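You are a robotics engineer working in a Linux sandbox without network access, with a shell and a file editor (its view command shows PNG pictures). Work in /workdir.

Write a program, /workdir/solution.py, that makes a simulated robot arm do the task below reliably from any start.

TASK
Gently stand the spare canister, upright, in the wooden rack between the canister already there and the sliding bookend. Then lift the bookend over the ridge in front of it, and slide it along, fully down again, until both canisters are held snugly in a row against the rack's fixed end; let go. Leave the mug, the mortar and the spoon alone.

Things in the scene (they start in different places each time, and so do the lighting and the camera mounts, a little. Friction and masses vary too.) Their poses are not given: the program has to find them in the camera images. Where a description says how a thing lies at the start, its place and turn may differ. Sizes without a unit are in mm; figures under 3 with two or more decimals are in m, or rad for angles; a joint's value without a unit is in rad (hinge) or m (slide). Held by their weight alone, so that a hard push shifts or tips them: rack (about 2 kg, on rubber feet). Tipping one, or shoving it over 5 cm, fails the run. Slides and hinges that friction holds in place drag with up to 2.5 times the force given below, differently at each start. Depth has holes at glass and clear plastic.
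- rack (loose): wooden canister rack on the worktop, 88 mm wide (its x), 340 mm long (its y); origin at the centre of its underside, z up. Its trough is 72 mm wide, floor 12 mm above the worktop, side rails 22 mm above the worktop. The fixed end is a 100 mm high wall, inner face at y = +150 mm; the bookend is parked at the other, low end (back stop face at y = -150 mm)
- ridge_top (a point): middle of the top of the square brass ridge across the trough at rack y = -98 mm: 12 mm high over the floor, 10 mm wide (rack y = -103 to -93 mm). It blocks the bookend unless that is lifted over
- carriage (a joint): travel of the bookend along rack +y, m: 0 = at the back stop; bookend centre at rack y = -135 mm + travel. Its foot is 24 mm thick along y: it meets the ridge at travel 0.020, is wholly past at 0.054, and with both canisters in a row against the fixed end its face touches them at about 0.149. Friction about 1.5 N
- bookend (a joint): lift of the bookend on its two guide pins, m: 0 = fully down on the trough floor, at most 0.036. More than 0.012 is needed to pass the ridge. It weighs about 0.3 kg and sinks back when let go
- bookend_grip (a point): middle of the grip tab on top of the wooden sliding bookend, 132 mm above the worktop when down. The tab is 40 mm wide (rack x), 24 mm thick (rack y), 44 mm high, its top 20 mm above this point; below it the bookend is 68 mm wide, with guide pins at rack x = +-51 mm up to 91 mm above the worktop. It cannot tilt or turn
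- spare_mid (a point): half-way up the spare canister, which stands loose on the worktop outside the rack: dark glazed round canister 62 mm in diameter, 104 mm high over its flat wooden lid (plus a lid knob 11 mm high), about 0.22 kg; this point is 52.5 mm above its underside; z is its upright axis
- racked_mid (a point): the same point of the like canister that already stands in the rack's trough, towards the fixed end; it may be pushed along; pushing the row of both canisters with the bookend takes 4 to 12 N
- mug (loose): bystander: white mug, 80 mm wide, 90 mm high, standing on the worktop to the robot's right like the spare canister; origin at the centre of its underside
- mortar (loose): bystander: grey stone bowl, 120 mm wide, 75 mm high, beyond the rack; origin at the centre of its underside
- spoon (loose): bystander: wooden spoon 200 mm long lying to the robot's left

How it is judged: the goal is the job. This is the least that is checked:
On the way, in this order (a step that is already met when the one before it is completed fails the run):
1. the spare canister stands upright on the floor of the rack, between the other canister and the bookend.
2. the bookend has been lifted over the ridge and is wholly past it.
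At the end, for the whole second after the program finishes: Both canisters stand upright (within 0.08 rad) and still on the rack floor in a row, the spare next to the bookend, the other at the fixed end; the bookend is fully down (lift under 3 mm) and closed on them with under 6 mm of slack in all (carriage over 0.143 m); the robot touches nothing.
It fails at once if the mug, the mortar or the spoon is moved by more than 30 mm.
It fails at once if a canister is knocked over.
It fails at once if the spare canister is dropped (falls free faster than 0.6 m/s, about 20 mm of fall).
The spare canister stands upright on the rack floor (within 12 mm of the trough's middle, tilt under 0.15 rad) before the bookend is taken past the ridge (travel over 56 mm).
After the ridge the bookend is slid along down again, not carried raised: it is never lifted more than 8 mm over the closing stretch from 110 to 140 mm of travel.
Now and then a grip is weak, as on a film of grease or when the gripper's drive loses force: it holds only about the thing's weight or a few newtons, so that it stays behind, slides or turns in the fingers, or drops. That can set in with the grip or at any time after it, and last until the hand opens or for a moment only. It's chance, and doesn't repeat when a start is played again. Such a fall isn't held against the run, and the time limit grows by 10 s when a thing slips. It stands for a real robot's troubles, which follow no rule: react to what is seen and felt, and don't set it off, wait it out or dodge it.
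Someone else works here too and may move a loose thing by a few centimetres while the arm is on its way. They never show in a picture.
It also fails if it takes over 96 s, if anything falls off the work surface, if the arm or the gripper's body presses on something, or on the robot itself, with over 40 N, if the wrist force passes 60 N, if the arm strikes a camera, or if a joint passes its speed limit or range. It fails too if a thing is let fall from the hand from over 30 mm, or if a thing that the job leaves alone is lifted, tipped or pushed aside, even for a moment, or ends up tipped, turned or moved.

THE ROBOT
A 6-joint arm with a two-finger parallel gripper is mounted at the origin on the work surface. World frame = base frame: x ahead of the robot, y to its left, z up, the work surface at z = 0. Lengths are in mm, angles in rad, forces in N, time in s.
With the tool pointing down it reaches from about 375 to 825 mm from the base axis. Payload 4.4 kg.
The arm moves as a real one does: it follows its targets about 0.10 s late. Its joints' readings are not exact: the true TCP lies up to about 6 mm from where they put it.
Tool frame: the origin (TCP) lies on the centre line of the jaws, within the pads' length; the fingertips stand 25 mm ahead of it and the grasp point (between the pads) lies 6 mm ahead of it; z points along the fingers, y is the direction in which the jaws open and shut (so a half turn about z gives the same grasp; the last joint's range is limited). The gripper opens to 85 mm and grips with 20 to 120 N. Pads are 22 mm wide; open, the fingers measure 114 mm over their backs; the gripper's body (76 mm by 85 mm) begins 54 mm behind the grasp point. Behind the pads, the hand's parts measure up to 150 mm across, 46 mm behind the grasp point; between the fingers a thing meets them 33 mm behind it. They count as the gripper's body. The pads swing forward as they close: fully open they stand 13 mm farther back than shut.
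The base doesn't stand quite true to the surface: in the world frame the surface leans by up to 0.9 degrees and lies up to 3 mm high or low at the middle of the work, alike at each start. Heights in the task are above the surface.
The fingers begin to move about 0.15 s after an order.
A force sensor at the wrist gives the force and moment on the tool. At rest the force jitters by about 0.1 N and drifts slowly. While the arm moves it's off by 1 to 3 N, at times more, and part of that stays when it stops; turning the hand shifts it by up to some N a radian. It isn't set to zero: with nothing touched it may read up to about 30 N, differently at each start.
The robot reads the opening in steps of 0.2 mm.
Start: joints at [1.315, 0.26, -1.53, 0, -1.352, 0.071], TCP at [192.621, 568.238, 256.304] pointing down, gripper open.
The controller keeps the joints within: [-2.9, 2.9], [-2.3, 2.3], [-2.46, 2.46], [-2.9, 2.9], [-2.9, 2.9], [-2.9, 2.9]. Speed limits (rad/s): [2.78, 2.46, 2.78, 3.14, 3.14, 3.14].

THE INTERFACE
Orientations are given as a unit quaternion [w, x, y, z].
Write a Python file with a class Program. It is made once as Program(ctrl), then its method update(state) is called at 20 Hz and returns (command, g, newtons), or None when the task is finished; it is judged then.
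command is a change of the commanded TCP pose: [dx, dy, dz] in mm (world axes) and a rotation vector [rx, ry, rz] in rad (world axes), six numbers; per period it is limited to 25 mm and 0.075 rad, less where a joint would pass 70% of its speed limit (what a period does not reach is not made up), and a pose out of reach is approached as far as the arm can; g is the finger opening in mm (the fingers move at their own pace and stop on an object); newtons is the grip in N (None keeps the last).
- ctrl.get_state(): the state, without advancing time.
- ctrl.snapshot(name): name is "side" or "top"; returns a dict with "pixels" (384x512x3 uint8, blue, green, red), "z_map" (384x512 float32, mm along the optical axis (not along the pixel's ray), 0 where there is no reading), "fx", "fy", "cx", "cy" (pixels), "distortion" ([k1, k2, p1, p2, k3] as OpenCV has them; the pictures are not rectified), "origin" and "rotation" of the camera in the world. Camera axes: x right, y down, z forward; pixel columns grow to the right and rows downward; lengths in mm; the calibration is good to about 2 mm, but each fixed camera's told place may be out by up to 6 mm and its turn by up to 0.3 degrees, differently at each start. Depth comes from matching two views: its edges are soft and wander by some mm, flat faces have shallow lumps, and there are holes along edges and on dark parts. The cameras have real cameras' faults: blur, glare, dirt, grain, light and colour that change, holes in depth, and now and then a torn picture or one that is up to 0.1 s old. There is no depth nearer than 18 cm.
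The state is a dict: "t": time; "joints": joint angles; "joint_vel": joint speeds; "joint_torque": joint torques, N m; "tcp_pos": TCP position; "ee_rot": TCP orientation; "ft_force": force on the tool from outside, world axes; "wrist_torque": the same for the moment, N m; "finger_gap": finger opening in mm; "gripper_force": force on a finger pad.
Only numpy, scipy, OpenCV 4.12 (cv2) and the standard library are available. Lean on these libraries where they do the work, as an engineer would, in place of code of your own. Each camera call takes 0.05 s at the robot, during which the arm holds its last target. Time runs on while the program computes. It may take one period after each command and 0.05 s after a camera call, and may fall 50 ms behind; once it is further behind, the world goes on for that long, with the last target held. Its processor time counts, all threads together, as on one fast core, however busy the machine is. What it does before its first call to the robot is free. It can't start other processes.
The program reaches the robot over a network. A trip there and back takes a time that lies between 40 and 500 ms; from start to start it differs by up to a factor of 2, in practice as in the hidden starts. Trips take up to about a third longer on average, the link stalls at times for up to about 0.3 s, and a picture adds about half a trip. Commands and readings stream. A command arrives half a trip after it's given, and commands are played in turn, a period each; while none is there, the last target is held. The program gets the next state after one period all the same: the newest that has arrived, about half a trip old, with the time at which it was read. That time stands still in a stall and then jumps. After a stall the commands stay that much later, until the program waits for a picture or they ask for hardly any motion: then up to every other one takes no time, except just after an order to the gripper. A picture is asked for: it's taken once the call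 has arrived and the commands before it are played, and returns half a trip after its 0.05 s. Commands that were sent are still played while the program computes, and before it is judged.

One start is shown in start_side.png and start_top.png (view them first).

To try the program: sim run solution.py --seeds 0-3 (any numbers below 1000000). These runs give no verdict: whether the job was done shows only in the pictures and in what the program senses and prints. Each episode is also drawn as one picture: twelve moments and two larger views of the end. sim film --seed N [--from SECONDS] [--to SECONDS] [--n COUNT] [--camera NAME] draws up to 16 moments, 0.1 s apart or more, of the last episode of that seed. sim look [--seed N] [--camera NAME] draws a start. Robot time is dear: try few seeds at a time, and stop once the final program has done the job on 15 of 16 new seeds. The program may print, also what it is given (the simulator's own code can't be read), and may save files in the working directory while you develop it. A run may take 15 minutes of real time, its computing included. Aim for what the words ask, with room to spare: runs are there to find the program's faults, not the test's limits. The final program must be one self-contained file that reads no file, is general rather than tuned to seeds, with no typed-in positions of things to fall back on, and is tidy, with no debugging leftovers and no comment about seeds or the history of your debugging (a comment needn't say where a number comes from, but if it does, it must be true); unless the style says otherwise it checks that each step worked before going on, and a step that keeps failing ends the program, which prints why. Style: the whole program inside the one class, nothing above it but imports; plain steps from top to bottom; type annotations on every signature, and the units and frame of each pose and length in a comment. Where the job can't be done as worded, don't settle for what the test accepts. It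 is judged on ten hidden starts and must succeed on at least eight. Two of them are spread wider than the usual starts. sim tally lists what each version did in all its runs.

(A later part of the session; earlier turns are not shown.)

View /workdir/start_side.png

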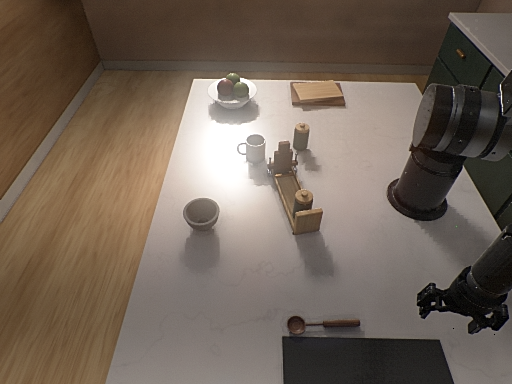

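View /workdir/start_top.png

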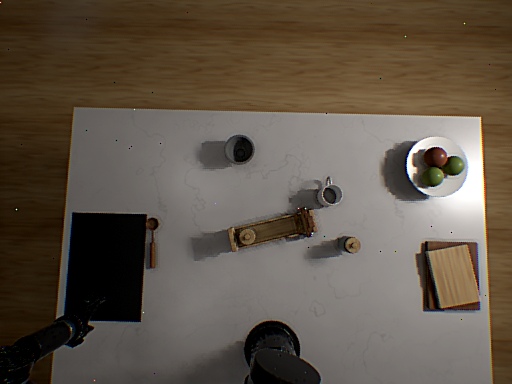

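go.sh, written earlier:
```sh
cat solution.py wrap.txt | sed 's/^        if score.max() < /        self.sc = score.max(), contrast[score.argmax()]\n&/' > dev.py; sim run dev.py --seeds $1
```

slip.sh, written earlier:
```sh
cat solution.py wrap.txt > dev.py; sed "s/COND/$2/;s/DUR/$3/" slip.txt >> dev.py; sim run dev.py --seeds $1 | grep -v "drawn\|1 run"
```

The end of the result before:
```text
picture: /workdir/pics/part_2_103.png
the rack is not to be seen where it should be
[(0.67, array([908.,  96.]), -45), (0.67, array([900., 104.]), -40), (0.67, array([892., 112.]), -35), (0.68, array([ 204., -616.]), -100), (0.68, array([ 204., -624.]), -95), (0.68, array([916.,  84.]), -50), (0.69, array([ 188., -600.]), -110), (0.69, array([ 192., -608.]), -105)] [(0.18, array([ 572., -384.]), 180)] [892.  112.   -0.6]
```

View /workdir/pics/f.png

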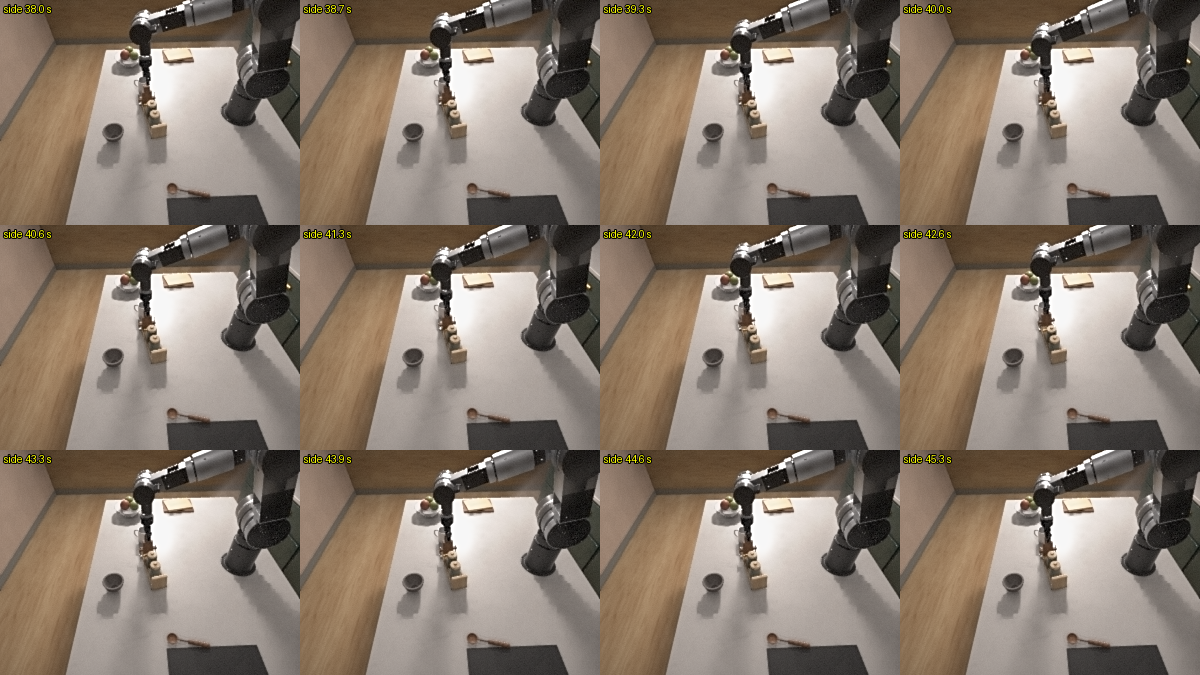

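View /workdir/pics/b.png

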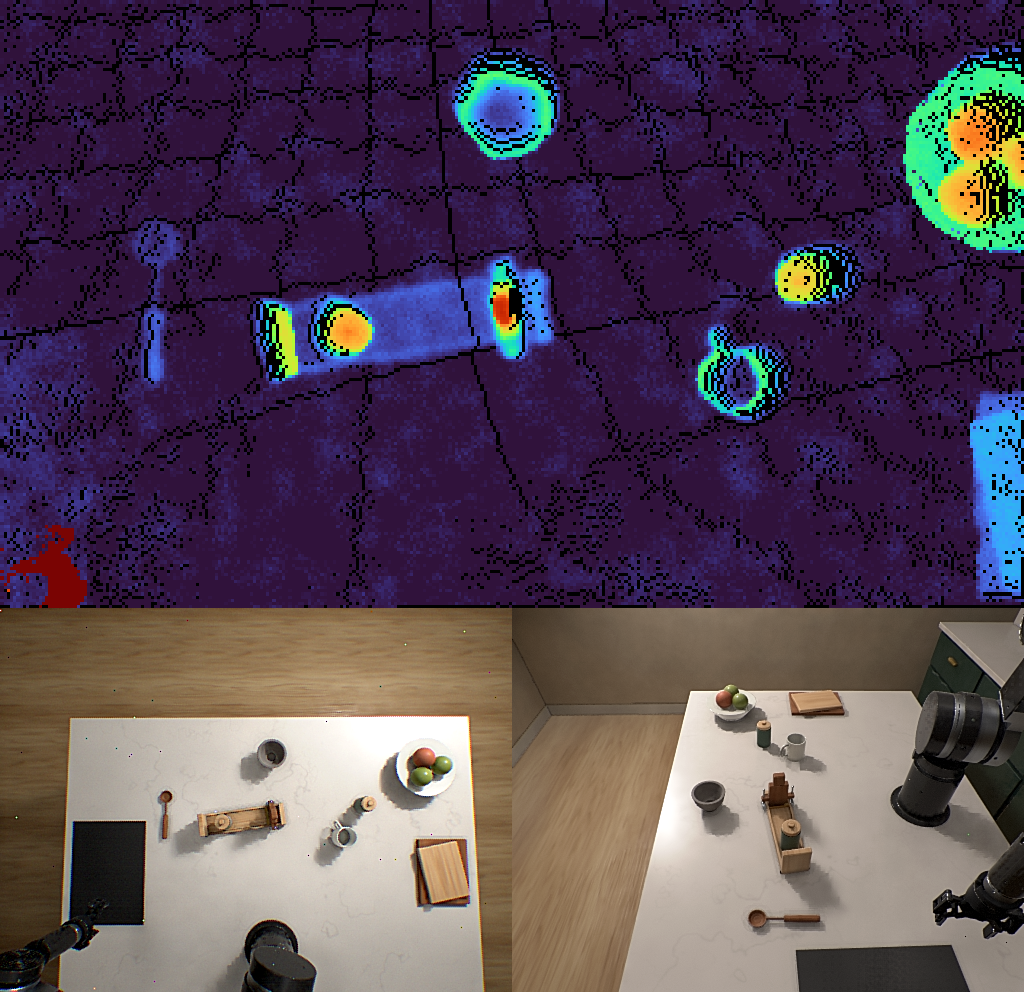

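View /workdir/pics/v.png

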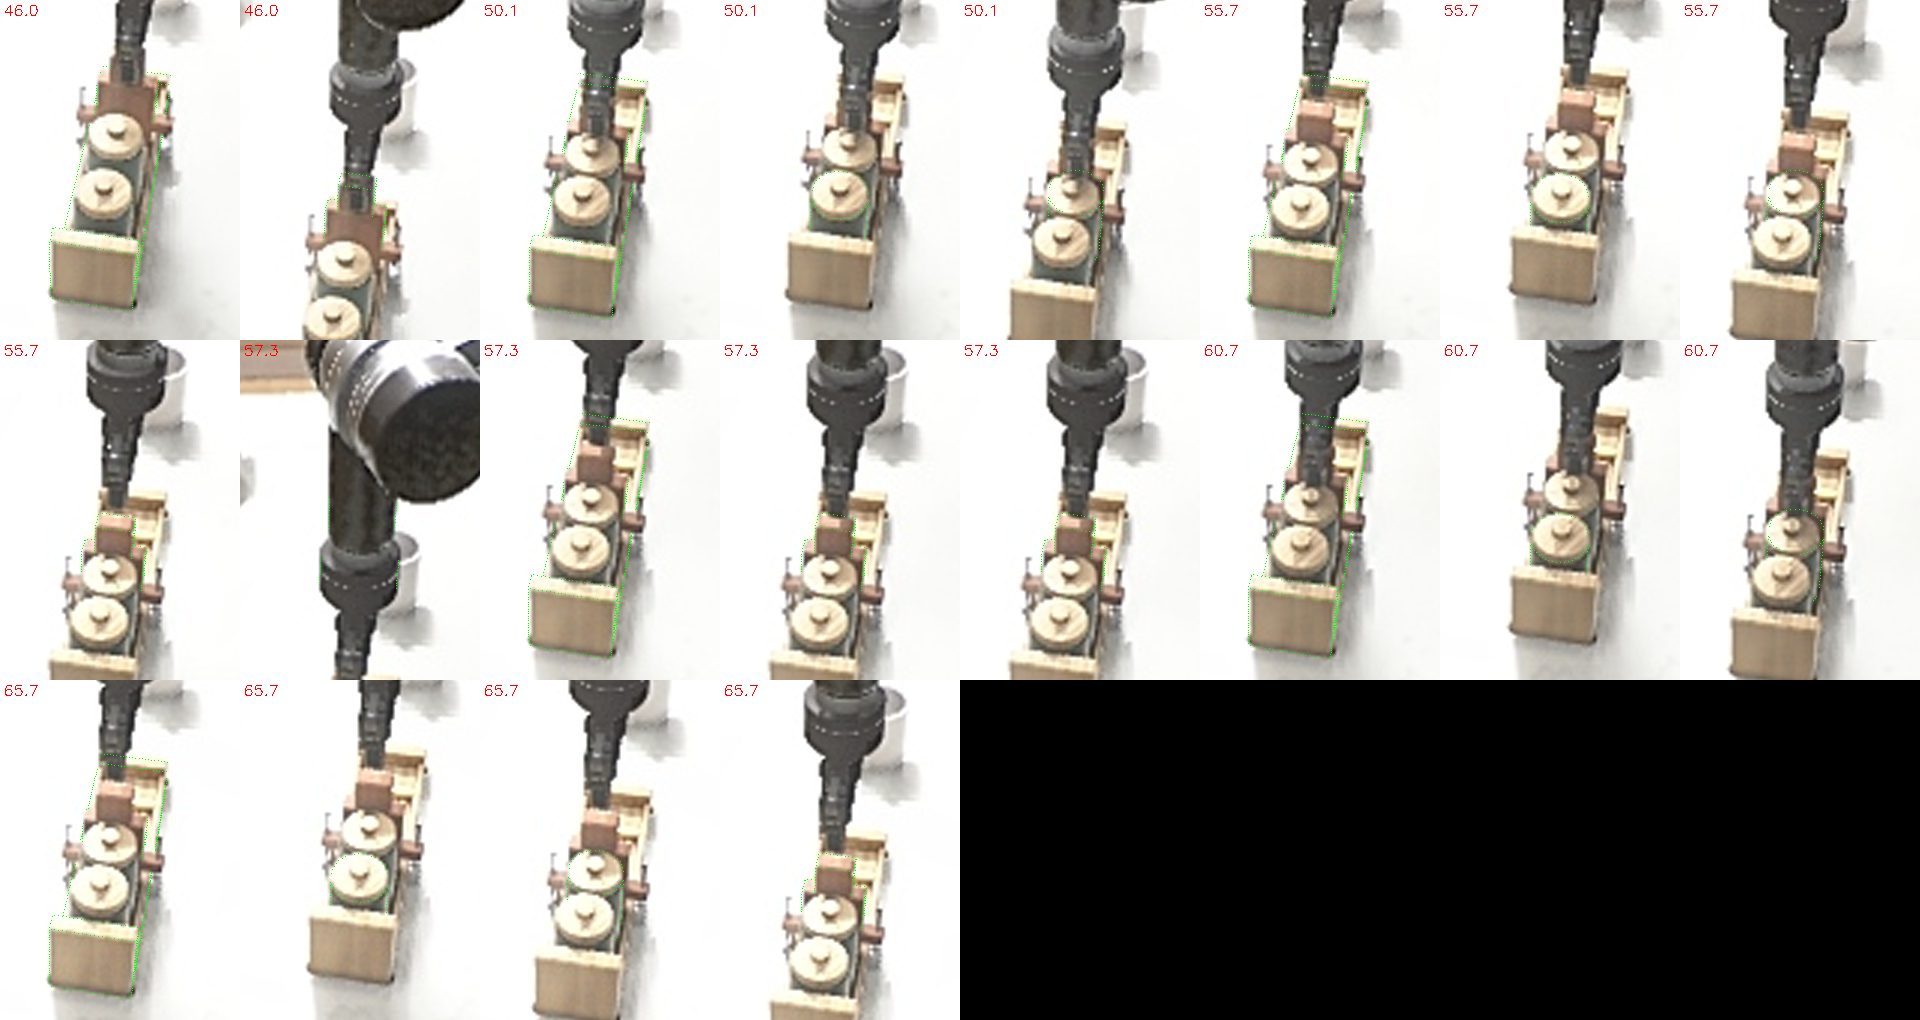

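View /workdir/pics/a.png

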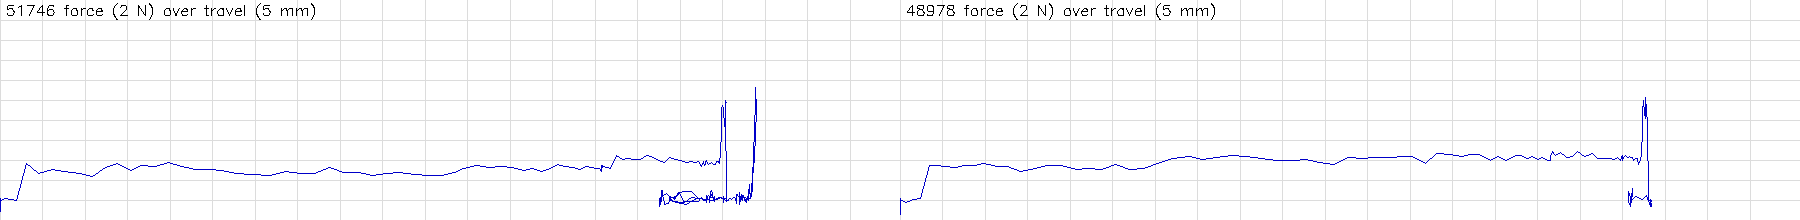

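```bash
cd /workdir; sed -i "s/        if r is None:/        if r is not None and len(s.L) % 4 == 0: _pk.dump(dict(L=np.array(s.L), V=s.V[-12:], E=s.E), open('logs\/live.pkl', 'wb'))\n        if r is None:/" wrap.txt; sh go.sh 103; python3 -c "
import pickle;print('\n'.join(pickle.load(open('logs/live.pkl','rb'))['E'][-45:]))" | cut -c1-130; python3 plot.py live 37 52
```

View /workdir/pics/p.png

```text
seed 103: ran (79.28 s, 3.77 s of it while the program computed)
  peaks (forces smoothed over 0.04 s; joint_speed as a share of its limit): {'wrist_N': 59.18, 'joint_speed': 0.48}; upsets: ['spare was moved 18 mm at 6.8 s']
  printed:
    Failed to lift the bookend over the ridge: it slipped out or caught on the ridge.
    Done: the bookend is closed on both canisters, at 147 mm of travel.
    log 50453
seed 103 drawn, picture: /workdir/pics/film_49_103.png
1 run
29.5 move True [560.6   3.6 110. ] -167.7 err [0.2 0.7 1.2] dF [-0.1  0.1  0.3] gap 61.2
31.9 lower 106.5 105.2 [560.6   3.6 105.2] err [ 0.   0.3 -0. ] dF [-0.3  1.3  9.3]
32.5 jaws 84.6 0.0 dF [ 0.5 -1.1 -7.3]
33.6 move True [560.6   3.6 184. ] -167.7 err [1.  0.7 2.5] dF [-0.1  0.   0.1] gap 85.0
34.5 rack [556.    3.5  12.5] [11.7  7.2]
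34.5 can [559.5  -0.2  10.5] inrack [ 2.6 -4.3 10.5] tcp-can jaw/perp/z [ -2.3  -3.6 174.2] [11.7  6.8]
37.1 move True [ 584.1 -123.4  205. ] -77.5 err [0.7 1.  3. ] dF [ 1.  -0.1  0.4] gap 85.0
38.0 wrist [ 1.  -0.5  0. ] [18.7 12.3]
38.0 rack [554.5   5.   12.5] [13.  7.]
38.0 bookend 4.5 0.0 tcp [  1.    3.1 205.5] [10.8  4.5]
38.0 bookend 4.5 0.0 tcp [  1.    3.1 205.5] [10.8  4.5]
40.1 move True [ 582.7 -122.4  149. ] -77.5 err [-0.4  0.1  0. ] dF [-0.1 -0.  -0. ] gap 54.0
40.9 jaws 23.6 25.8 dF [-0.1 -0.2  7.8]
42.2 move True [ 583.2 -122.5  171. ] -77.5 err [-0.5  0.1 -0.8] dF [ -4.1   1.4 -11.4] gap 23.6
43.7 move True [575.3 -94.9 169. ] -77.5 err [ 0.2 -0.3  1.9] dF [ 8.9 -4.2  0.8] gap 23.6
44.3 rack [552.5  13.5  11.5] [13.4  7.4]
46.1 move True [575.8 -94.3 161.7] -77.5 err [ 1.  -0.1 -2.6] dF [-8.2  1.  52.8] gap 23.6
46.1 move False [575.8 -94.3 161.7] -77.5 err [ 1.  -0.1 -2.6] dF [-13.9   0.6  58.6] gap 23.6
46.1 lower 149.0 159.1 [575.8 -94.3 161.7] err [ 1.  -0.1 -2.6] dF [-13.9   0.6  58.6]
46.6 jaws 28.8 0.0 dF [  7.    0.8 -29.9]
47.8 move True [575.8 -94.3 205. ] -77.5 err [2.2 0.6 3.2] dF [  2.3   1.5 -25.9] gap 29.0
48.3 move True [574.6 -94.6 205. ] -78.5 err [-0.3  1.2 -1.5] dF [ 0.3  0.4 -0.1] gap 29.0
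49.1 wrist [-0.5  0.   0. ] [18.2 11.9]
49.1 rack [554.5  14.   11.9] [13.4  7.5]
49.1 bookend 24.6 0.0 tcp [ -2.8  25.8 205.5] [10.4  4.4]
49.1 bookend 24.6 0.0 tcp [ -2.8  25.8 205.5] [10.4  4.4]
51.3 move True [577.3 -94.  149. ] -78.1 err [-0.2  0.4  0.5] dF [ 0.3 -0.1 -0.2] gap 54.0
52.1 jaws 23.8 23.6 dF [ 0.8 -5.1  7.3]
53.4 move True [578.  -94.1 171. ] -78.1 err [-0.5  0.4 -0.5] dF [ -5.9   6.3 -10.6] gap 23.8
54.3 move True [574.8 -86.  170. ] -78.1 err [1.5 0.7 2.9] dF [ 6.7 -2.5 -6.3] gap 23.8
54.7 rack [552.5  21.   11.3] [13.5  7.5]
56.6 move True [568.8 -51.4 170.2] -78.1 err [ 0.1 -0.8  0.5] dF [-3.1 -2.4  6.5] gap 23.8
57.0 rack [551.   21.5  11. ] [13.7  8. ]
58.6 move True [568.8 -51.4 152.5] -78.1 err [0.4 0.3 1.6] dF [3.6 0.7 0.4] gap 23.8
62.4 lower 149.0 143.2 [568.8 -51.4 143.3] err [-0.   0.4 -0.1] dF [3.8 0.7 0.4]
62.9 jaws 28.1 0.0 dF [-0.9  0.9  0.6]
63.7 move True [568.8 -51.4 149. ] -78.1 err [-2.1  0.5 -1.7] dF [-1.9  2.4  1.9] gap 29.0
64.5 rack [553.   22.   11.5] [14.1  7.9]
64.5 bookend 62.1 0.0 tcp [  0.9  60.4 149.5] [8.9 4.8]
68.2 move True [553.7  24.5 148.7] -78.1 err [-0.4 -0.8 -0.1] dF [-1.2 -5.2 -3.2] gap 29.0
69.1 rack [552.5  23.   11.3] [14.5  8.1]
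69.1 can [534. 124.  12.] inrack [  1.8 102.7  12. ] tcp-can jaw/perp/z [101.3  -1.7 136.7] [14.3  8.7]
69.1 can [549.2  63.8  12. ] inrack [ 4.8 40.6 12. ] tcp-can jaw/perp/z [ 39.1  -4.1 136.7] [11.8  6.4]
70.8 move True [551.   37.6 148.7] -78.1 err [ 0.1 -0.1  0.4] dF [0.8 0.2 0. ] gap 29.0
74.8 jaws 34.0 0.0 dF [-0.6  2.8  1.3]
```

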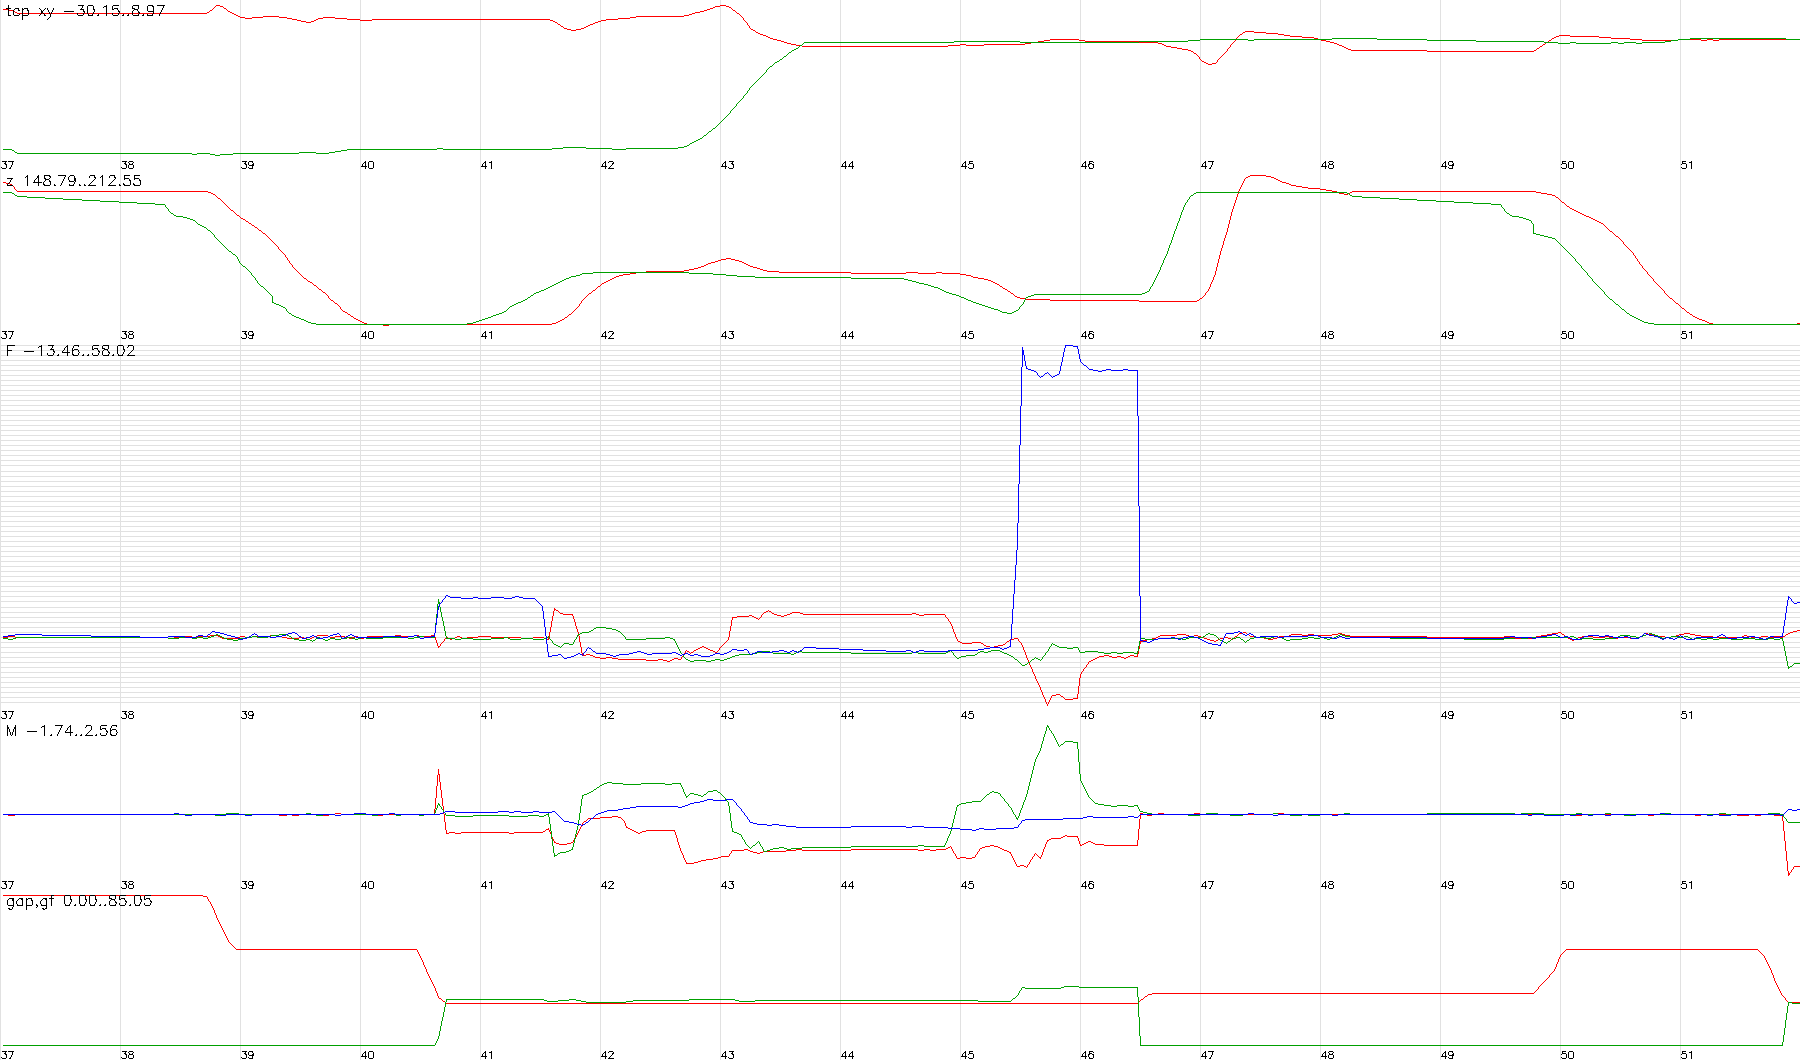

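```bash
cd /workdir && cat -n solution.py | sed -n 1,450p
```

```bash
cd /workdir && cat -n solution.py | sed -n 451,900p
```

```bash
cd /workdir && cat ed.py go.sh wrap.txt sum.py rep.py t7.py slip.sh plot.py; ls logs
```

```text
     1	import itertools
     2	from collections import deque
     3	from typing import Any, Callable, Generator
     4	
     5	import cv2
     6	import numpy as np
     7	from scipy import ndimage, spatial
     8	from scipy.spatial.transform import Rotation
     9	
    10	
    11	class Program:
    12	    """Stands the spare canister in the rack, then closes the bookend on the row.
    13	
    14	    Lengths are in mm, angles in rad, forces in N, times in s.
    15	    Bench frame: the world frame, turned about MIDDLE so that the worktop is z = 0.
    16	    Rack frame: as in the task. The rack's pose is (x, y, yaw) in the bench frame.
    17	    A canister's place is the centre of its underside.
    18	    The hand points down; its yaw is the bench heading of the axis along which the jaws shut.
    19	
    20	    The top camera finds things roughly. The side camera measures them, and is registered to
    21	    the arm by the wrist, which it sees in the same pictures.
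    22	    """
    23	
    24	    Steps = Generator[tuple, None, Any]  # yields one (command, opening, grip) each period
    25	
    26	    PERIOD = 0.05  # s
    27	    GRIP = 20.0  # N: light, so that the pads slide before anything is pressed hard
    28	    TRIES = 4
    29	    UP = np.array([0.0, 0.0, 1.0])
    30	    MIDDLE = np.array([550.0, 0.0, 0.0])  # mm, world: about the middle of the arm's reach
    31	    REACH = (375.0, 825.0)  # mm from the base axis
    32	    MAP_CORNER = np.array([160.0, -660.0])  # mm, bench: first cell of the height map
    33	    MAP_SHAPE = (190, 320)  # cells
    34	    CELL = 4.0  # mm
    35	
    36	    RADIUS = 31.0  # mm, of a canister
    37	    LID = 104.0  # mm above a canister's underside
    38	    FLOOR = 12.0  # mm, rack z of the trough's floor
    39	    WALL = 150.0  # mm, rack y of the fixed end's face
    40	    PARKED = -135.0  # mm, rack y of the bookend's centre at travel 0
    41	    ON_RIDGE = (20.0, 54.0)  # mm of travel over which the bookend overlaps the ridge
    42	    RIDGE = 12.0  # mm above the floor
    43	    CLOSED = 149.0  # mm of travel
    44	    TAB = 24.0  # mm, thickness of the grip tab
    45	
    46	    SAFE_Z = 205.0  # mm, bench z of the TCP with the fingertips above everything
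    47	    CAN_HOVER = 150.0  # mm, TCP above the underside of a canister that the open fingers clear
    48	    CAN_GRIP = 94.0  # mm, TCP above the underside of a held canister
    49	    CARRY = 10.0  # mm, bench z of the carried canister: if it slips, it stands up between the pads
    50	    OVER_RAIL = 34.0  # mm, bench z of the carried canister as it crosses the side rail
    51	    OVER_ALL = 170.0  # mm, bench z of the carried canister when no low route is clear
    52	    BESIDE = 95.0  # mm, rack |x| at which the carried canister is raised over the rail
    53	    TAB_GRIP = 149.0  # mm, bench z of the TCP on the tab of the lowered bookend
    54	    HOP = 22.0  # mm, lift of the bookend over the ridge
    55	    LANDING = 68.0  # mm of travel at which the bookend is set down again
    56	
    57	    def __init__(self, ctrl: Any) -> None:
    58	        self.ctrl = ctrl
    59	        self.state = ctrl.get_state()
    60	        self.forces = deque([self.state["ft_force"]], maxlen=4)  # N, world axes: the newest readings
    61	        self.level = Rotation.identity()  # bench axes to world axes
    62	        self.cameras = {}  # by name: "origin" (mm, bench), "axes" (bench) and depth "scale"
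    63	
    64	        self.target = np.zeros(3)  # mm, bench: commanded TCP
    65	        self.yaw = 0.0  # rad, bench: commanded hand yaw
    66	        self.attitude = Rotation.identity()  # world: commanded hand orientation
    67	        self.opening = 85.0  # mm: commanded jaw opening
    68	        self.held = 0.0  # mm: width of what the jaws grip, 0 when empty
    69	        self.tare = 0.0  # N: upward wrist force just before the jaws shut
    70	
    71	        self.rack = np.zeros(3)  # mm, mm, rad, bench
    72	        self.spare = np.zeros(3)  # mm, bench
    73	        self.beside = np.zeros(2)  # mm, bench xy: free place beside the spare's slot
    74	        self.row = []  # mm, rack y of the canisters in the trough, from the fixed end
    75	        self.travel = 0.0  # mm, of the bookend
    76	        self.lift = 0.0  # mm, of the bookend
    77	        self.raised = False  # whether the bookend has been lifted yet
    78	        self.clutter = np.zeros((0, 3))  # mm, bench: points on whatever else stands on the worktop
    79	        self.steps = self._job()
    80	
    81	    def update(self, state: dict) -> tuple | None:
    82	        """The next period's order, or None when the job is done or given up."""
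    83	        self.state = state
    84	        self.forces.append(state["ft_force"])
    85	        try:
    86	            return next(self.steps, None)
    87	        except RuntimeError as reason:
    88	            print(f"Stopped: {reason}.")
    89	            return None
    90	
    91	    # ------------------------------------------------------------------ the job
    92	
    93	    def _job(self) -> Steps:
    94	        """The whole task, step by step."""
    95	        self._survey()
    96	        self._take_control()
    97	        yield from self._insist(self._rack_spare, "stand the spare canister in the rack")
    98	        yield from self._insist(self._pass_ridge, "lift the bookend over the ridge")
    99	        yield from self._insist(self._close_row, "close the bookend on the canisters", tries=2)
   100	        print(f"Done: the bookend is closed on both canisters, at {self.travel:.0f} mm of travel.")
   101	
   102	    def _insist(self, step: Callable[[], Steps], aim: str, tries: int = TRIES) -> Steps:
   103	        """Repeat a step, which returns what went wrong or None, until it works."""
   104	        for _ in range(tries):
   105	            fault = yield from step()
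   106	            if fault is None:
   107	                return
   108	            print(f"Failed to {aim}: {fault}.")
   109	        raise RuntimeError(f"could not {aim} in {tries} tries")
   110	
   111	    def _rack_spare(self) -> Steps:
   112	        """Pick, carry and place the spare; whatever happens, let go and see where it stands."""
   113	        fault = (yield from self._pick()) or (yield from self._carry()) or (yield from self._place())
   114	        if self._gripping():
   115	            slipped = self._check_hold(self._look(2))
   116	            if not slipped or self._weight() > 1.0:  # else it already rests on something
   117	                yield from self._lower(self._hang() + self._ground(self._tcp()))
   118	        yield from self._set_jaws(85.0)
   119	        yield from self._move(self._at_height(self.CAN_HOVER + self.OVER_RAIL), speed=150.0)
   120	        view = self._look(2)
   121	        self._fit_rack(view, 20.0)
   122	        self._locate_spare(view, 140.0 if fault else 24.0)
   123	        x, y, z = self._to_rack(self.spare)
   124	        if fault or abs(x) > 10.0 or abs(z - self.FLOOR) > 7.0:
   125	            return fault or "it does not stand on the trough's floor"
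   126	        self.row.append(y)
   127	        return None
   128	
   129	    def _pick(self) -> Steps:
   130	        """Grip the spare and lift it clear of what it stands on."""
   131	        yield from self._fly(self.spare + self.CAN_HOVER * self.UP, self._pick_yaw())
   132	        for _ in range(self.TRIES):
   133	            view = self._look(2, register=True)
   134	            self._locate_spare(view, 70.0)
   135	            if np.linalg.norm((self.spare - self._tcp())[:2]) < 7.0:
   136	                break
   137	            yield from self._move(self.spare + self.CAN_HOVER * self.UP, self._pick_yaw())
   138	        else:
   139	            return "it is not under the hand"
   140	        self._fit_rack(view, 48.0)
   141	        self._note_clutter(view)
   142	        yield from self._move(self.spare + self.CAN_HOVER * self.UP, settle=False)
   143	        if not (yield from self._move(self.spare + self.CAN_GRIP * self.UP, speed=60.0, limit=8.0)):
   144	            return "a finger met something on the way down"
   145	        if not (yield from self._grasp(2 * self.RADIUS)):
   146	            return "the jaws did not shut on it"
   147	        height = self.OVER_RAIL if self._ground(self.spare) else self.CARRY
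   148	        yield from self._move(self._at_height(self.CAN_GRIP + height), speed=40.0)
   149	        return None if self._weight() > 1.3 else self._check_hold(self._look(2))
   150	
   151	    def _carry(self) -> Steps:
   152	        """Take the spare to beside its slot and raise it above the rail, the jaws across the rack."""
   153	        route, clear = self._plan_route()
   154	        if route:
   155	            self.beside = route[-1]
   156	        if not clear:
   157	            route = [self._from_rack(np.array([0.0, self._slot(), 0.0]))[:2]]
   158	            yield from self._move(self._at_height(self.CAN_GRIP + self.OVER_ALL))
   159	        for corner in route:
   160	            # With the jaws along the way the hand is narrow, and the pads steady a canister that slips.
   161	            goal = np.r_[corner, self.target[2]]
   162	            yield from self._move(self.target, self._heading(goal - self.target), settle=False)
   163	            if not (yield from self._move(goal, speed=130.0, limit=8.0)):
   164	                return "it slipped or met something on the way"
   165	            if self._weight() < 1.0 and (fault := self._check_hold(self._look(2))):
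   166	                return fault
   167	        yield from self._move(self.target, self.rack[2], settle=False)
   168	        yield from self._move(self._at_height(self.CAN_GRIP + self.OVER_RAIL), speed=60.0)
   169	        view = self._look(2, register=True)
   170	        self._fit_rack(view, 40.0)
   171	        self._fit_racked(view)
   172	        return self._check_hold(view)
   173	
   174	    def _place(self) -> Steps:
   175	        """Bring the spare over the rail, centre it on the trough and lower it until it stands."""
   176	        if self.state["finger_gap"] > 2 * self.RADIUS + 0.5:
   177	            return (yield from self._retreat("it hangs askew in the jaws"))
   178	        if not (yield from self._move(self.target + self._way_to_slot(), self.rack[2], speed=80.0, limit=6.0)):
   179	            return (yield from self._retreat("it slipped on the way over the rail"))
   180	        view = self._look(2, register=True)
   181	        self._fit_rack(view, 20.0)
   182	        if fault := self._check_hold(view):
   183	            return fault
   184	        yield from self._move(self.target + self._way_to_slot(), settle=False)
   185	        floor = self.FLOOR + self._hang()  # mm, bench z of the TCP at touchdown
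   186	        if (yield from self._lower(floor)) > floor + 5.0:
   187	            return (yield from self._retreat("it landed on the rail"))
   188	        self.held = 0.0
   189	        return None
   190	
   191	    def _retreat(self, fault: str) -> Steps:
   192	        """Take the spare, if it is still in the jaws, back to beside the rack; passes `fault` on."""
   193	        if self._gripping():
   194	            yield from self._move(self._at_height(self.CAN_GRIP + self.OVER_RAIL), speed=60.0)
   195	            yield from self._move(np.r_[self.beside, self.target[2]], speed=80.0, limit=6.0)
   196	        return fault
   197	
   198	    def _check_hold(self, view: dict) -> str | None:
   199	        """Measure the carried spare; returns what is wrong with the hold, if anything."""
   200	        expected = self._tcp() - self.CAN_GRIP * self.UP
   201	        self.spare = expected
   202	        if not self._gripping():
   203	            return "it slipped out of the jaws"
   204	        self.spare = self._fit_canister(view, expected - 8 * self.UP, 8.0, 16.0)
   205	        allowed = 8.5 if self._weight() > 1.0 else 5.5  # mm that it may seem to hang too low
   206	        if expected[2] - self.spare[2] > allowed or self.state["gripper_force"] < self.GRIP / 3:
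   207	            return "it slips in the jaws"
   208	        return None
   209	
   210	    def _pass_ridge(self) -> Steps:
   211	        """Take the bookend past the ridge and leave it fully down, its tab between the slack jaws."""
   212	        yield from self._reach_tab()
   213	        fault = (yield from self._hop()) if self.travel < self.ON_RIDGE[1] + 6 else None
   214	        if self._weight() > 1.5:
   215	            yield from self._lower(self.TAB_GRIP + self._resting_lift())
   216	        yield from self._set_jaws(self.TAB + 5)
   217	        if fault:
   218	            yield from self._move(self._at_height(self.SAFE_Z), speed=150.0)
   219	            return fault
   220	        yield from self._move(self._at_height(self.TAB_GRIP), speed=40.0, limit=10.0)
   221	        view = self._look(2)
   222	        self.lift = 0.0
   223	        self._fit_rack(view, 24.0)
   224	        self._fit_bookend(view, along=16.0)
   225	        return None if self.travel > self.ON_RIDGE[1] + 2 else "it is not past the ridge"
   226	
   227	    def _hop(self) -> Steps:
   228	        """Lift the bookend and move it over the ridge, in two stages so that a catch cannot shove the rack far."""
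   229	        if not (yield from self._grasp(self.TAB)):
   230	            return "the jaws did not shut on the tab"
   231	        start, start_travel = np.r_[self._tcp()[:2], self.TAB_GRIP + self.HOP], self._hand_travel()
   232	        yield from self._move(start, speed=30.0, steer=True)
   233	        self.lift, self.raised = self.HOP, True
   234	        for travel in (max(self.ON_RIDGE[0] + 13, start_travel), self.LANDING):
   235	            if self._weight() < 1.5:
   236	                self.lift = self.HOP / 2
   237	                self._fit_bookend(self._look(2), up=16.0)
   238	                if not self._gripping() or self.lift < self.HOP - 6.0:
   239	                    return "it slips in the jaws"
   240	            goal = start + (travel - start_travel) * self._rack_axes()[1]
   241	            arrived = yield from self._move(goal, speed=35.0, limit=8.0, steer=True)
   242	            self._fit_rack(self._look(1), 20.0)
   243	            self.travel = self._hand_travel()
   244	            if not arrived or self.travel < travel - 8.0:
   245	                return "it slipped out or caught on the ridge"
   246	        return None
   247	
   248	    def _reach_tab(self) -> Steps:
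   249	        """Measure the bookend from above it and lower the open jaws round its tab."""
   250	        yield from self._fly(self._tab(self.SAFE_Z), self.rack[2] + np.pi / 2)
   251	        for _ in range(self.TRIES):
   252	            view = self._look(2, register=True)
   253	            self._fit_rack(view, 40.0)
   254	            for reach in (40.0, 16.0):  # mm; twice, as the travel found may change the lift to expect
   255	                self.lift = self._resting_lift()
   256	                self._fit_bookend(view, along=reach)
   257	            if np.linalg.norm((self._tab(0.0) - self._tcp())[:2]) < 15.0:
   258	                break
   259	            yield from self._move(self._tab(self.SAFE_Z), self.rack[2] + np.pi / 2)
   260	        else:
   261	            raise RuntimeError("the bookend is not under the hand")
   262	        near_row = self.PARKED + self.travel > self.row[-1] - 65.0
   263	        self.opening = self.TAB + (12.0 if near_row else 30.0)
   264	        yield from self._move(self._tab(self.SAFE_Z - 10), self.rack[2] + np.pi / 2, settle=False)
   265	        if not (yield from self._move(self._tab(self.TAB_GRIP + self.lift), speed=60.0, limit=10.0)):
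   266	            raise RuntimeError("a finger met something beside the tab")
   267	
   268	    def _close_row(self) -> Steps:
   269	        """Push the lowered bookend with the slack jaws until the row is snug, let go and check.
   270	
   271	        The rack slides under little more force than the row does, so the end is approached by
   272	        sight and only the last few mm are felt for.
   273	        """
   274	        if self.target[2] > self.TAB_GRIP + self.HOP:
   275	            yield from self._reach_tab()
   276	        along, origin = self._rack_axes()[1], self.rack[:2]
   277	        play = (self.opening - self.TAB) / 2  # mm between the pushing finger and a centred tab
   278	        yield from self._move(self.target + (play + max(self.CLOSED - 12 - self.travel, 0.0)) * along,
   279	                              speed=35.0, limit=18.0, steer=True)
   280	        self.travel = self._hand_travel() - play
   281	        self._measure_row(self._look(2))
   282	        if np.linalg.norm(self.rack[:2] - origin) > 25.0:
   283	            yield from self._withdraw()
   284	            raise RuntimeError("the rack slides instead of the canisters")
   285	        slack = np.median([self.CLOSED - self._hand_travel() + play + 2.5, *self._slack()])  # mm
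   286	        yield from self._move(self.target + max(slack - 3.0, 0.0) * along, speed=15.0, limit=12.0)
   287	        stopped = yield from self._feel(along, 9.0, 2.0)
   288	        yield from self._withdraw()
   289	
   290	        view = self._look(3)
   291	        self.travel = self.CLOSED
   292	        self._measure_row(view)
   293	        self._fit_bookend(view, along=20.0)
   294	        if np.abs(self._slack()).mean() > (4.5 if stopped else 2.5) or self.travel < self.CLOSED - 5.0:
   295	            return "there is slack in the row"
   296	        return None
   297	
   298	    def _withdraw(self) -> Steps:
   299	        """Ease off the tab and raise the hand clear."""
   300	        yield from self._set_jaws(max(self.opening, self.TAB + 10))
   301	        yield from self._move(self.target - 2.0 * self._rack_axes()[1], settle=False)
   302	        yield from self._move(self._at_height(self.SAFE_Z + 15), speed=100.0)
   303	
   304	    def _measure_row(self, view: dict) -> None:
   305	        """Measure the rack and both canisters, which the bookend may have pushed along."""
   306	        face = self.PARKED + self.travel + self.TAB / 2  # mm, rack y
   307	        self.row = [max(self.row[0], face + 3 * self.RADIUS), max(self.row[1], face + self.RADIUS)]
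   308	        self._fit_rack(view, 28.0)
   309	        places = [self._fit_canister(view, self._from_rack(np.array([0.0, y, self.FLOOR])), 24.0) for y in self.row]
   310	        self.row = list(self._to_rack(np.array(places))[:, 1])
   311	
   312	    def _slack(self) -> np.ndarray:
   313	        """How far (mm) each canister stands short of its place in the closed row."""
   314	        return self.WALL - self.RADIUS * np.array([1.0, 3.0]) - self.row
   315	
   316	    # ------------------------------------------------------------------ geometry and planning
   317	
   318	    def _rack_axes(self) -> np.ndarray:
   319	        """The rack's x, y and z axes as rows, in bench axes."""
   320	        return Rotation.from_euler("z", self.rack[2]).as_matrix().T
   321	
   322	    def _from_rack(self, points: np.ndarray) -> np.ndarray:
   323	        """Points (mm) from the rack frame to the bench frame."""
   324	        return points @ self._rack_axes() + np.r_[self.rack[:2], 0]
   325	
   326	    def _to_rack(self, points: np.ndarray) -> np.ndarray:
   327	        """Points (mm) from the bench frame to the rack frame."""
   328	        return (points - np.r_[self.rack[:2], 0]) @ self._rack_axes().T
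   329	
   330	    def _at_height(self, height: float) -> np.ndarray:
   331	        """The commanded TCP (mm, bench) with its z set to `height` (mm)."""
   332	        return np.r_[self.target[:2], height]
   333	
   334	    def _heading(self, direction: np.ndarray) -> float:
   335	        """The yaw (rad, bench) of `direction` (bench axes)."""
   336	        return float(np.arctan2(direction[1], direction[0]))
   337	
   338	    def _tab(self, height: float) -> np.ndarray:
   339	        """The point (mm, bench) at `height` (mm) on the bookend's centre line."""
   340	        return self._from_rack(np.array([0.0, self.PARKED + self.travel, height]))
   341	
   342	    def _hand_travel(self) -> float:
   343	        """The travel (mm) of a bookend whose tab is centred in the jaws."""
   344	        return self._to_rack(self._tcp())[1] - self.PARKED
   345	
   346	    def _resting_lift(self) -> float:
   347	        """The lift (mm) to which the bookend sinks at its travel: onto the ridge, if it surely overlaps that."""
   348	        return self.RIDGE if self.raised and self.ON_RIDGE[0] + 5 < self.travel < self.ON_RIDGE[1] else 0.0
   349	
   350	    def _ground(self, place: np.ndarray) -> float:
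   351	        """The bench z (mm) on which a canister lowered at `place` (mm, bench) is expected to stand."""
   352	        return self.FLOOR if (np.abs(self._to_rack(place)[:2]) < [60.0, 190.0]).all() else 0.0
   353	
   354	    def _hang(self) -> float:
   355	        """How far (mm) the carried spare's underside is below the TCP: as gripped, unless clearly seen lower."""
   356	        return max(self.CAN_GRIP + 0.5, self._tcp()[2] - self.spare[2] - 3.0)
   357	
   358	    def _slot(self) -> float:
   359	        """Rack y (mm) at which the spare is stood: a little short of the other, but clear of the landing."""
   360	        touching = self.row[0] - 2 * self.RADIUS
   361	        return float(np.clip(self.PARKED + self.LANDING + 55.0, touching - 20.0, touching - 6.0))
   362	
   363	    def _way_to_slot(self) -> np.ndarray:
   364	        """The level move (mm, bench axes) that brings the carried spare over its slot.
   365	
   366	        Across the rack the jaws centre the canister, so the wrist is a second measure of where it is.
   367	        """
   368	        spare, hand = self._to_rack(self.spare), self._to_rack(self._tcp())
   369	        return np.array([-(spare[0] + hand[0]) / 2, self._slot() - spare[1], 0.0]) @ self._rack_axes()
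   370	
   371	    def _map_points(self) -> np.ndarray:
   372	        """The point (mm, bench) on the worktop of each height-map cell."""
   373	        cells = self.MAP_CORNER + self.CELL * np.moveaxis(np.indices(self.MAP_SHAPE), 0, -1)
   374	        return np.dstack([cells, np.zeros(self.MAP_SHAPE)])
   375	
   376	    def _cell(self, points: np.ndarray) -> tuple:
   377	        """Height-map indices of `points` (mm, bench)."""
   378	        index = np.rint((points[..., :2] - self.MAP_CORNER) / self.CELL).astype(int)
   379	        return tuple(np.moveaxis(np.clip(index, 0, np.subtract(self.MAP_SHAPE, 1)), -1, 0))
   380	
   381	    def _distance_map(self, above: float) -> np.ndarray:
   382	        """Each cell's distance (mm) from the rack and clutter that reach over bench z `above` (mm)."""
   383	        free = np.ones(self.MAP_SHAPE, bool)
   384	        free[self._cell(self.clutter[self.clutter[:, 2] > above])] = False
   385	        for x0, x1, y0, y1, _, z1 in self._rack_boxes():
   386	            if z1 > above:
   387	                grid = np.meshgrid(np.arange(x0, x1, 2.0), np.arange(y0, y1, 2.0), 0.0)
   388	                free[self._cell(self._from_rack(np.stack(grid, axis=-1)))] = False
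   389	        return self.CELL * ndimage.distance_transform_edt(free)
   390	
   391	    def _plan_route(self) -> tuple[list, bool]:
   392	        """Corners (mm, bench xy) of the best route from the spare to beside its slot; is it clear low down?"""
   393	        start = self.spare[:2]
   394	        x, y, _ = self._to_rack(self.spare)
   395	        if abs(x) < self.BESIDE + 25 and abs(y - self._slot()) < 25.0:
   396	            return [], True
   397	        cells = self._map_points()[..., :2]
   398	        radius = np.linalg.norm(cells, axis=2)
   399	        room = np.min([self._distance_map(8.0) - self.RADIUS,  # mm to spare round the canister,
   400	                       self._distance_map(70.0) - 48.0,  # the fingers
   401	                       self._distance_map(125.0) - 70.0,  # and the knuckles
   402	                       radius - self.REACH[0] + 40.0, self.REACH[1] - radius], axis=0).clip(-60.0, 70.0)
   403	        vias = cells[::4, ::4].reshape(-1, 1, 2)
   404	        share = np.linspace(0, 1, 50)[:, None]
   405	        options = []
   406	        for side in (-1, 1):
   407	            end = self._from_rack(np.array([side * self.BESIDE, self._slot(), 0.0]))[:2]
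   408	            paths = np.concatenate([start + share * (vias - start), vias + share * (end - vias)], axis=1)
   409	            lengths = np.linalg.norm(np.gradient(paths, axis=1), axis=2)
   410	            costs = (lengths * (1 + np.exp((35.0 - room[self._cell(paths)]) / 10.0))).sum(axis=1)
   411	            best = costs.argmin()
   412	            options.append((costs[best], side, vias[best, 0], end, room[self._cell(paths[best])].min()))
   413	        _, _, via, end, least_room = min(options)
   414	        needless = min(np.linalg.norm(via - start), np.linalg.norm(via - end)) < 12.0
   415	        return [end] if needless else [via, end], bool(least_room > 3.0)
   416	
   417	    def _pick_yaw(self) -> float:
   418	        """The hand yaw (rad) for the pick: along the route's first leg, if the open hand has room so."""
   419	        route, _ = self._plan_route()
   420	        wanted = self._heading(route[0] - self.spare[:2]) if route else self.rack[2]
   421	        yaws = wanted + np.radians([0, 20, -20, 40, -40, 60, -60, 90])
   422	        ends = np.array([-1, 1])[:, None, None] * np.c_[np.cos(yaws), np.sin(yaws)]
   423	        room = np.min([self._distance_map(above)[self._cell(self.spare[:2] + half_width * ends)]
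   424	                       for above, half_width in ((65.0, 50.0), (110.0, 66.0))], axis=(0, 1))
   425	        return float(yaws[np.minimum(room, 32.0).argmax()])
   426	
   427	    # ------------------------------------------------------------------ motion
   428	
   429	    def _tcp(self) -> np.ndarray:
   430	        """The measured TCP (mm, bench)."""
   431	        return self.level.inv().apply(self.state["tcp_pos"] - self.MIDDLE) + self.MIDDLE
   432	
   433	    def _force(self) -> np.ndarray:
   434	        """The smoothed wrist force (N, bench axes); only its changes mean anything."""
   435	        return self.level.inv().apply(np.mean(self.forces, axis=0))
   436	
   437	    def _gripping(self) -> bool:
   438	        """Whether the jaws still stand at the width of what they gripped."""
   439	        return bool(self.held > 0 and abs(self.state["finger_gap"] - self.held) < 6.0)
   440	
   441	    def _weight(self) -> float:
   442	        """The weight (N) that hangs in the jaws."""
   443	        return self.tare - self._force()[2] if self._gripping() else 0.0
   444	
   445	    def _take_control(self) -> None:
   446	        """Start commanding from the pose in which the arm rests."""
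   447	        self.target = self._tcp()
   448	        self.attitude = Rotation.from_quat(self.state["ee_rot"], scalar_first=True)
   449	        self.yaw = self._heading(self.attitude.apply([0, 1, 0]))
   450
```

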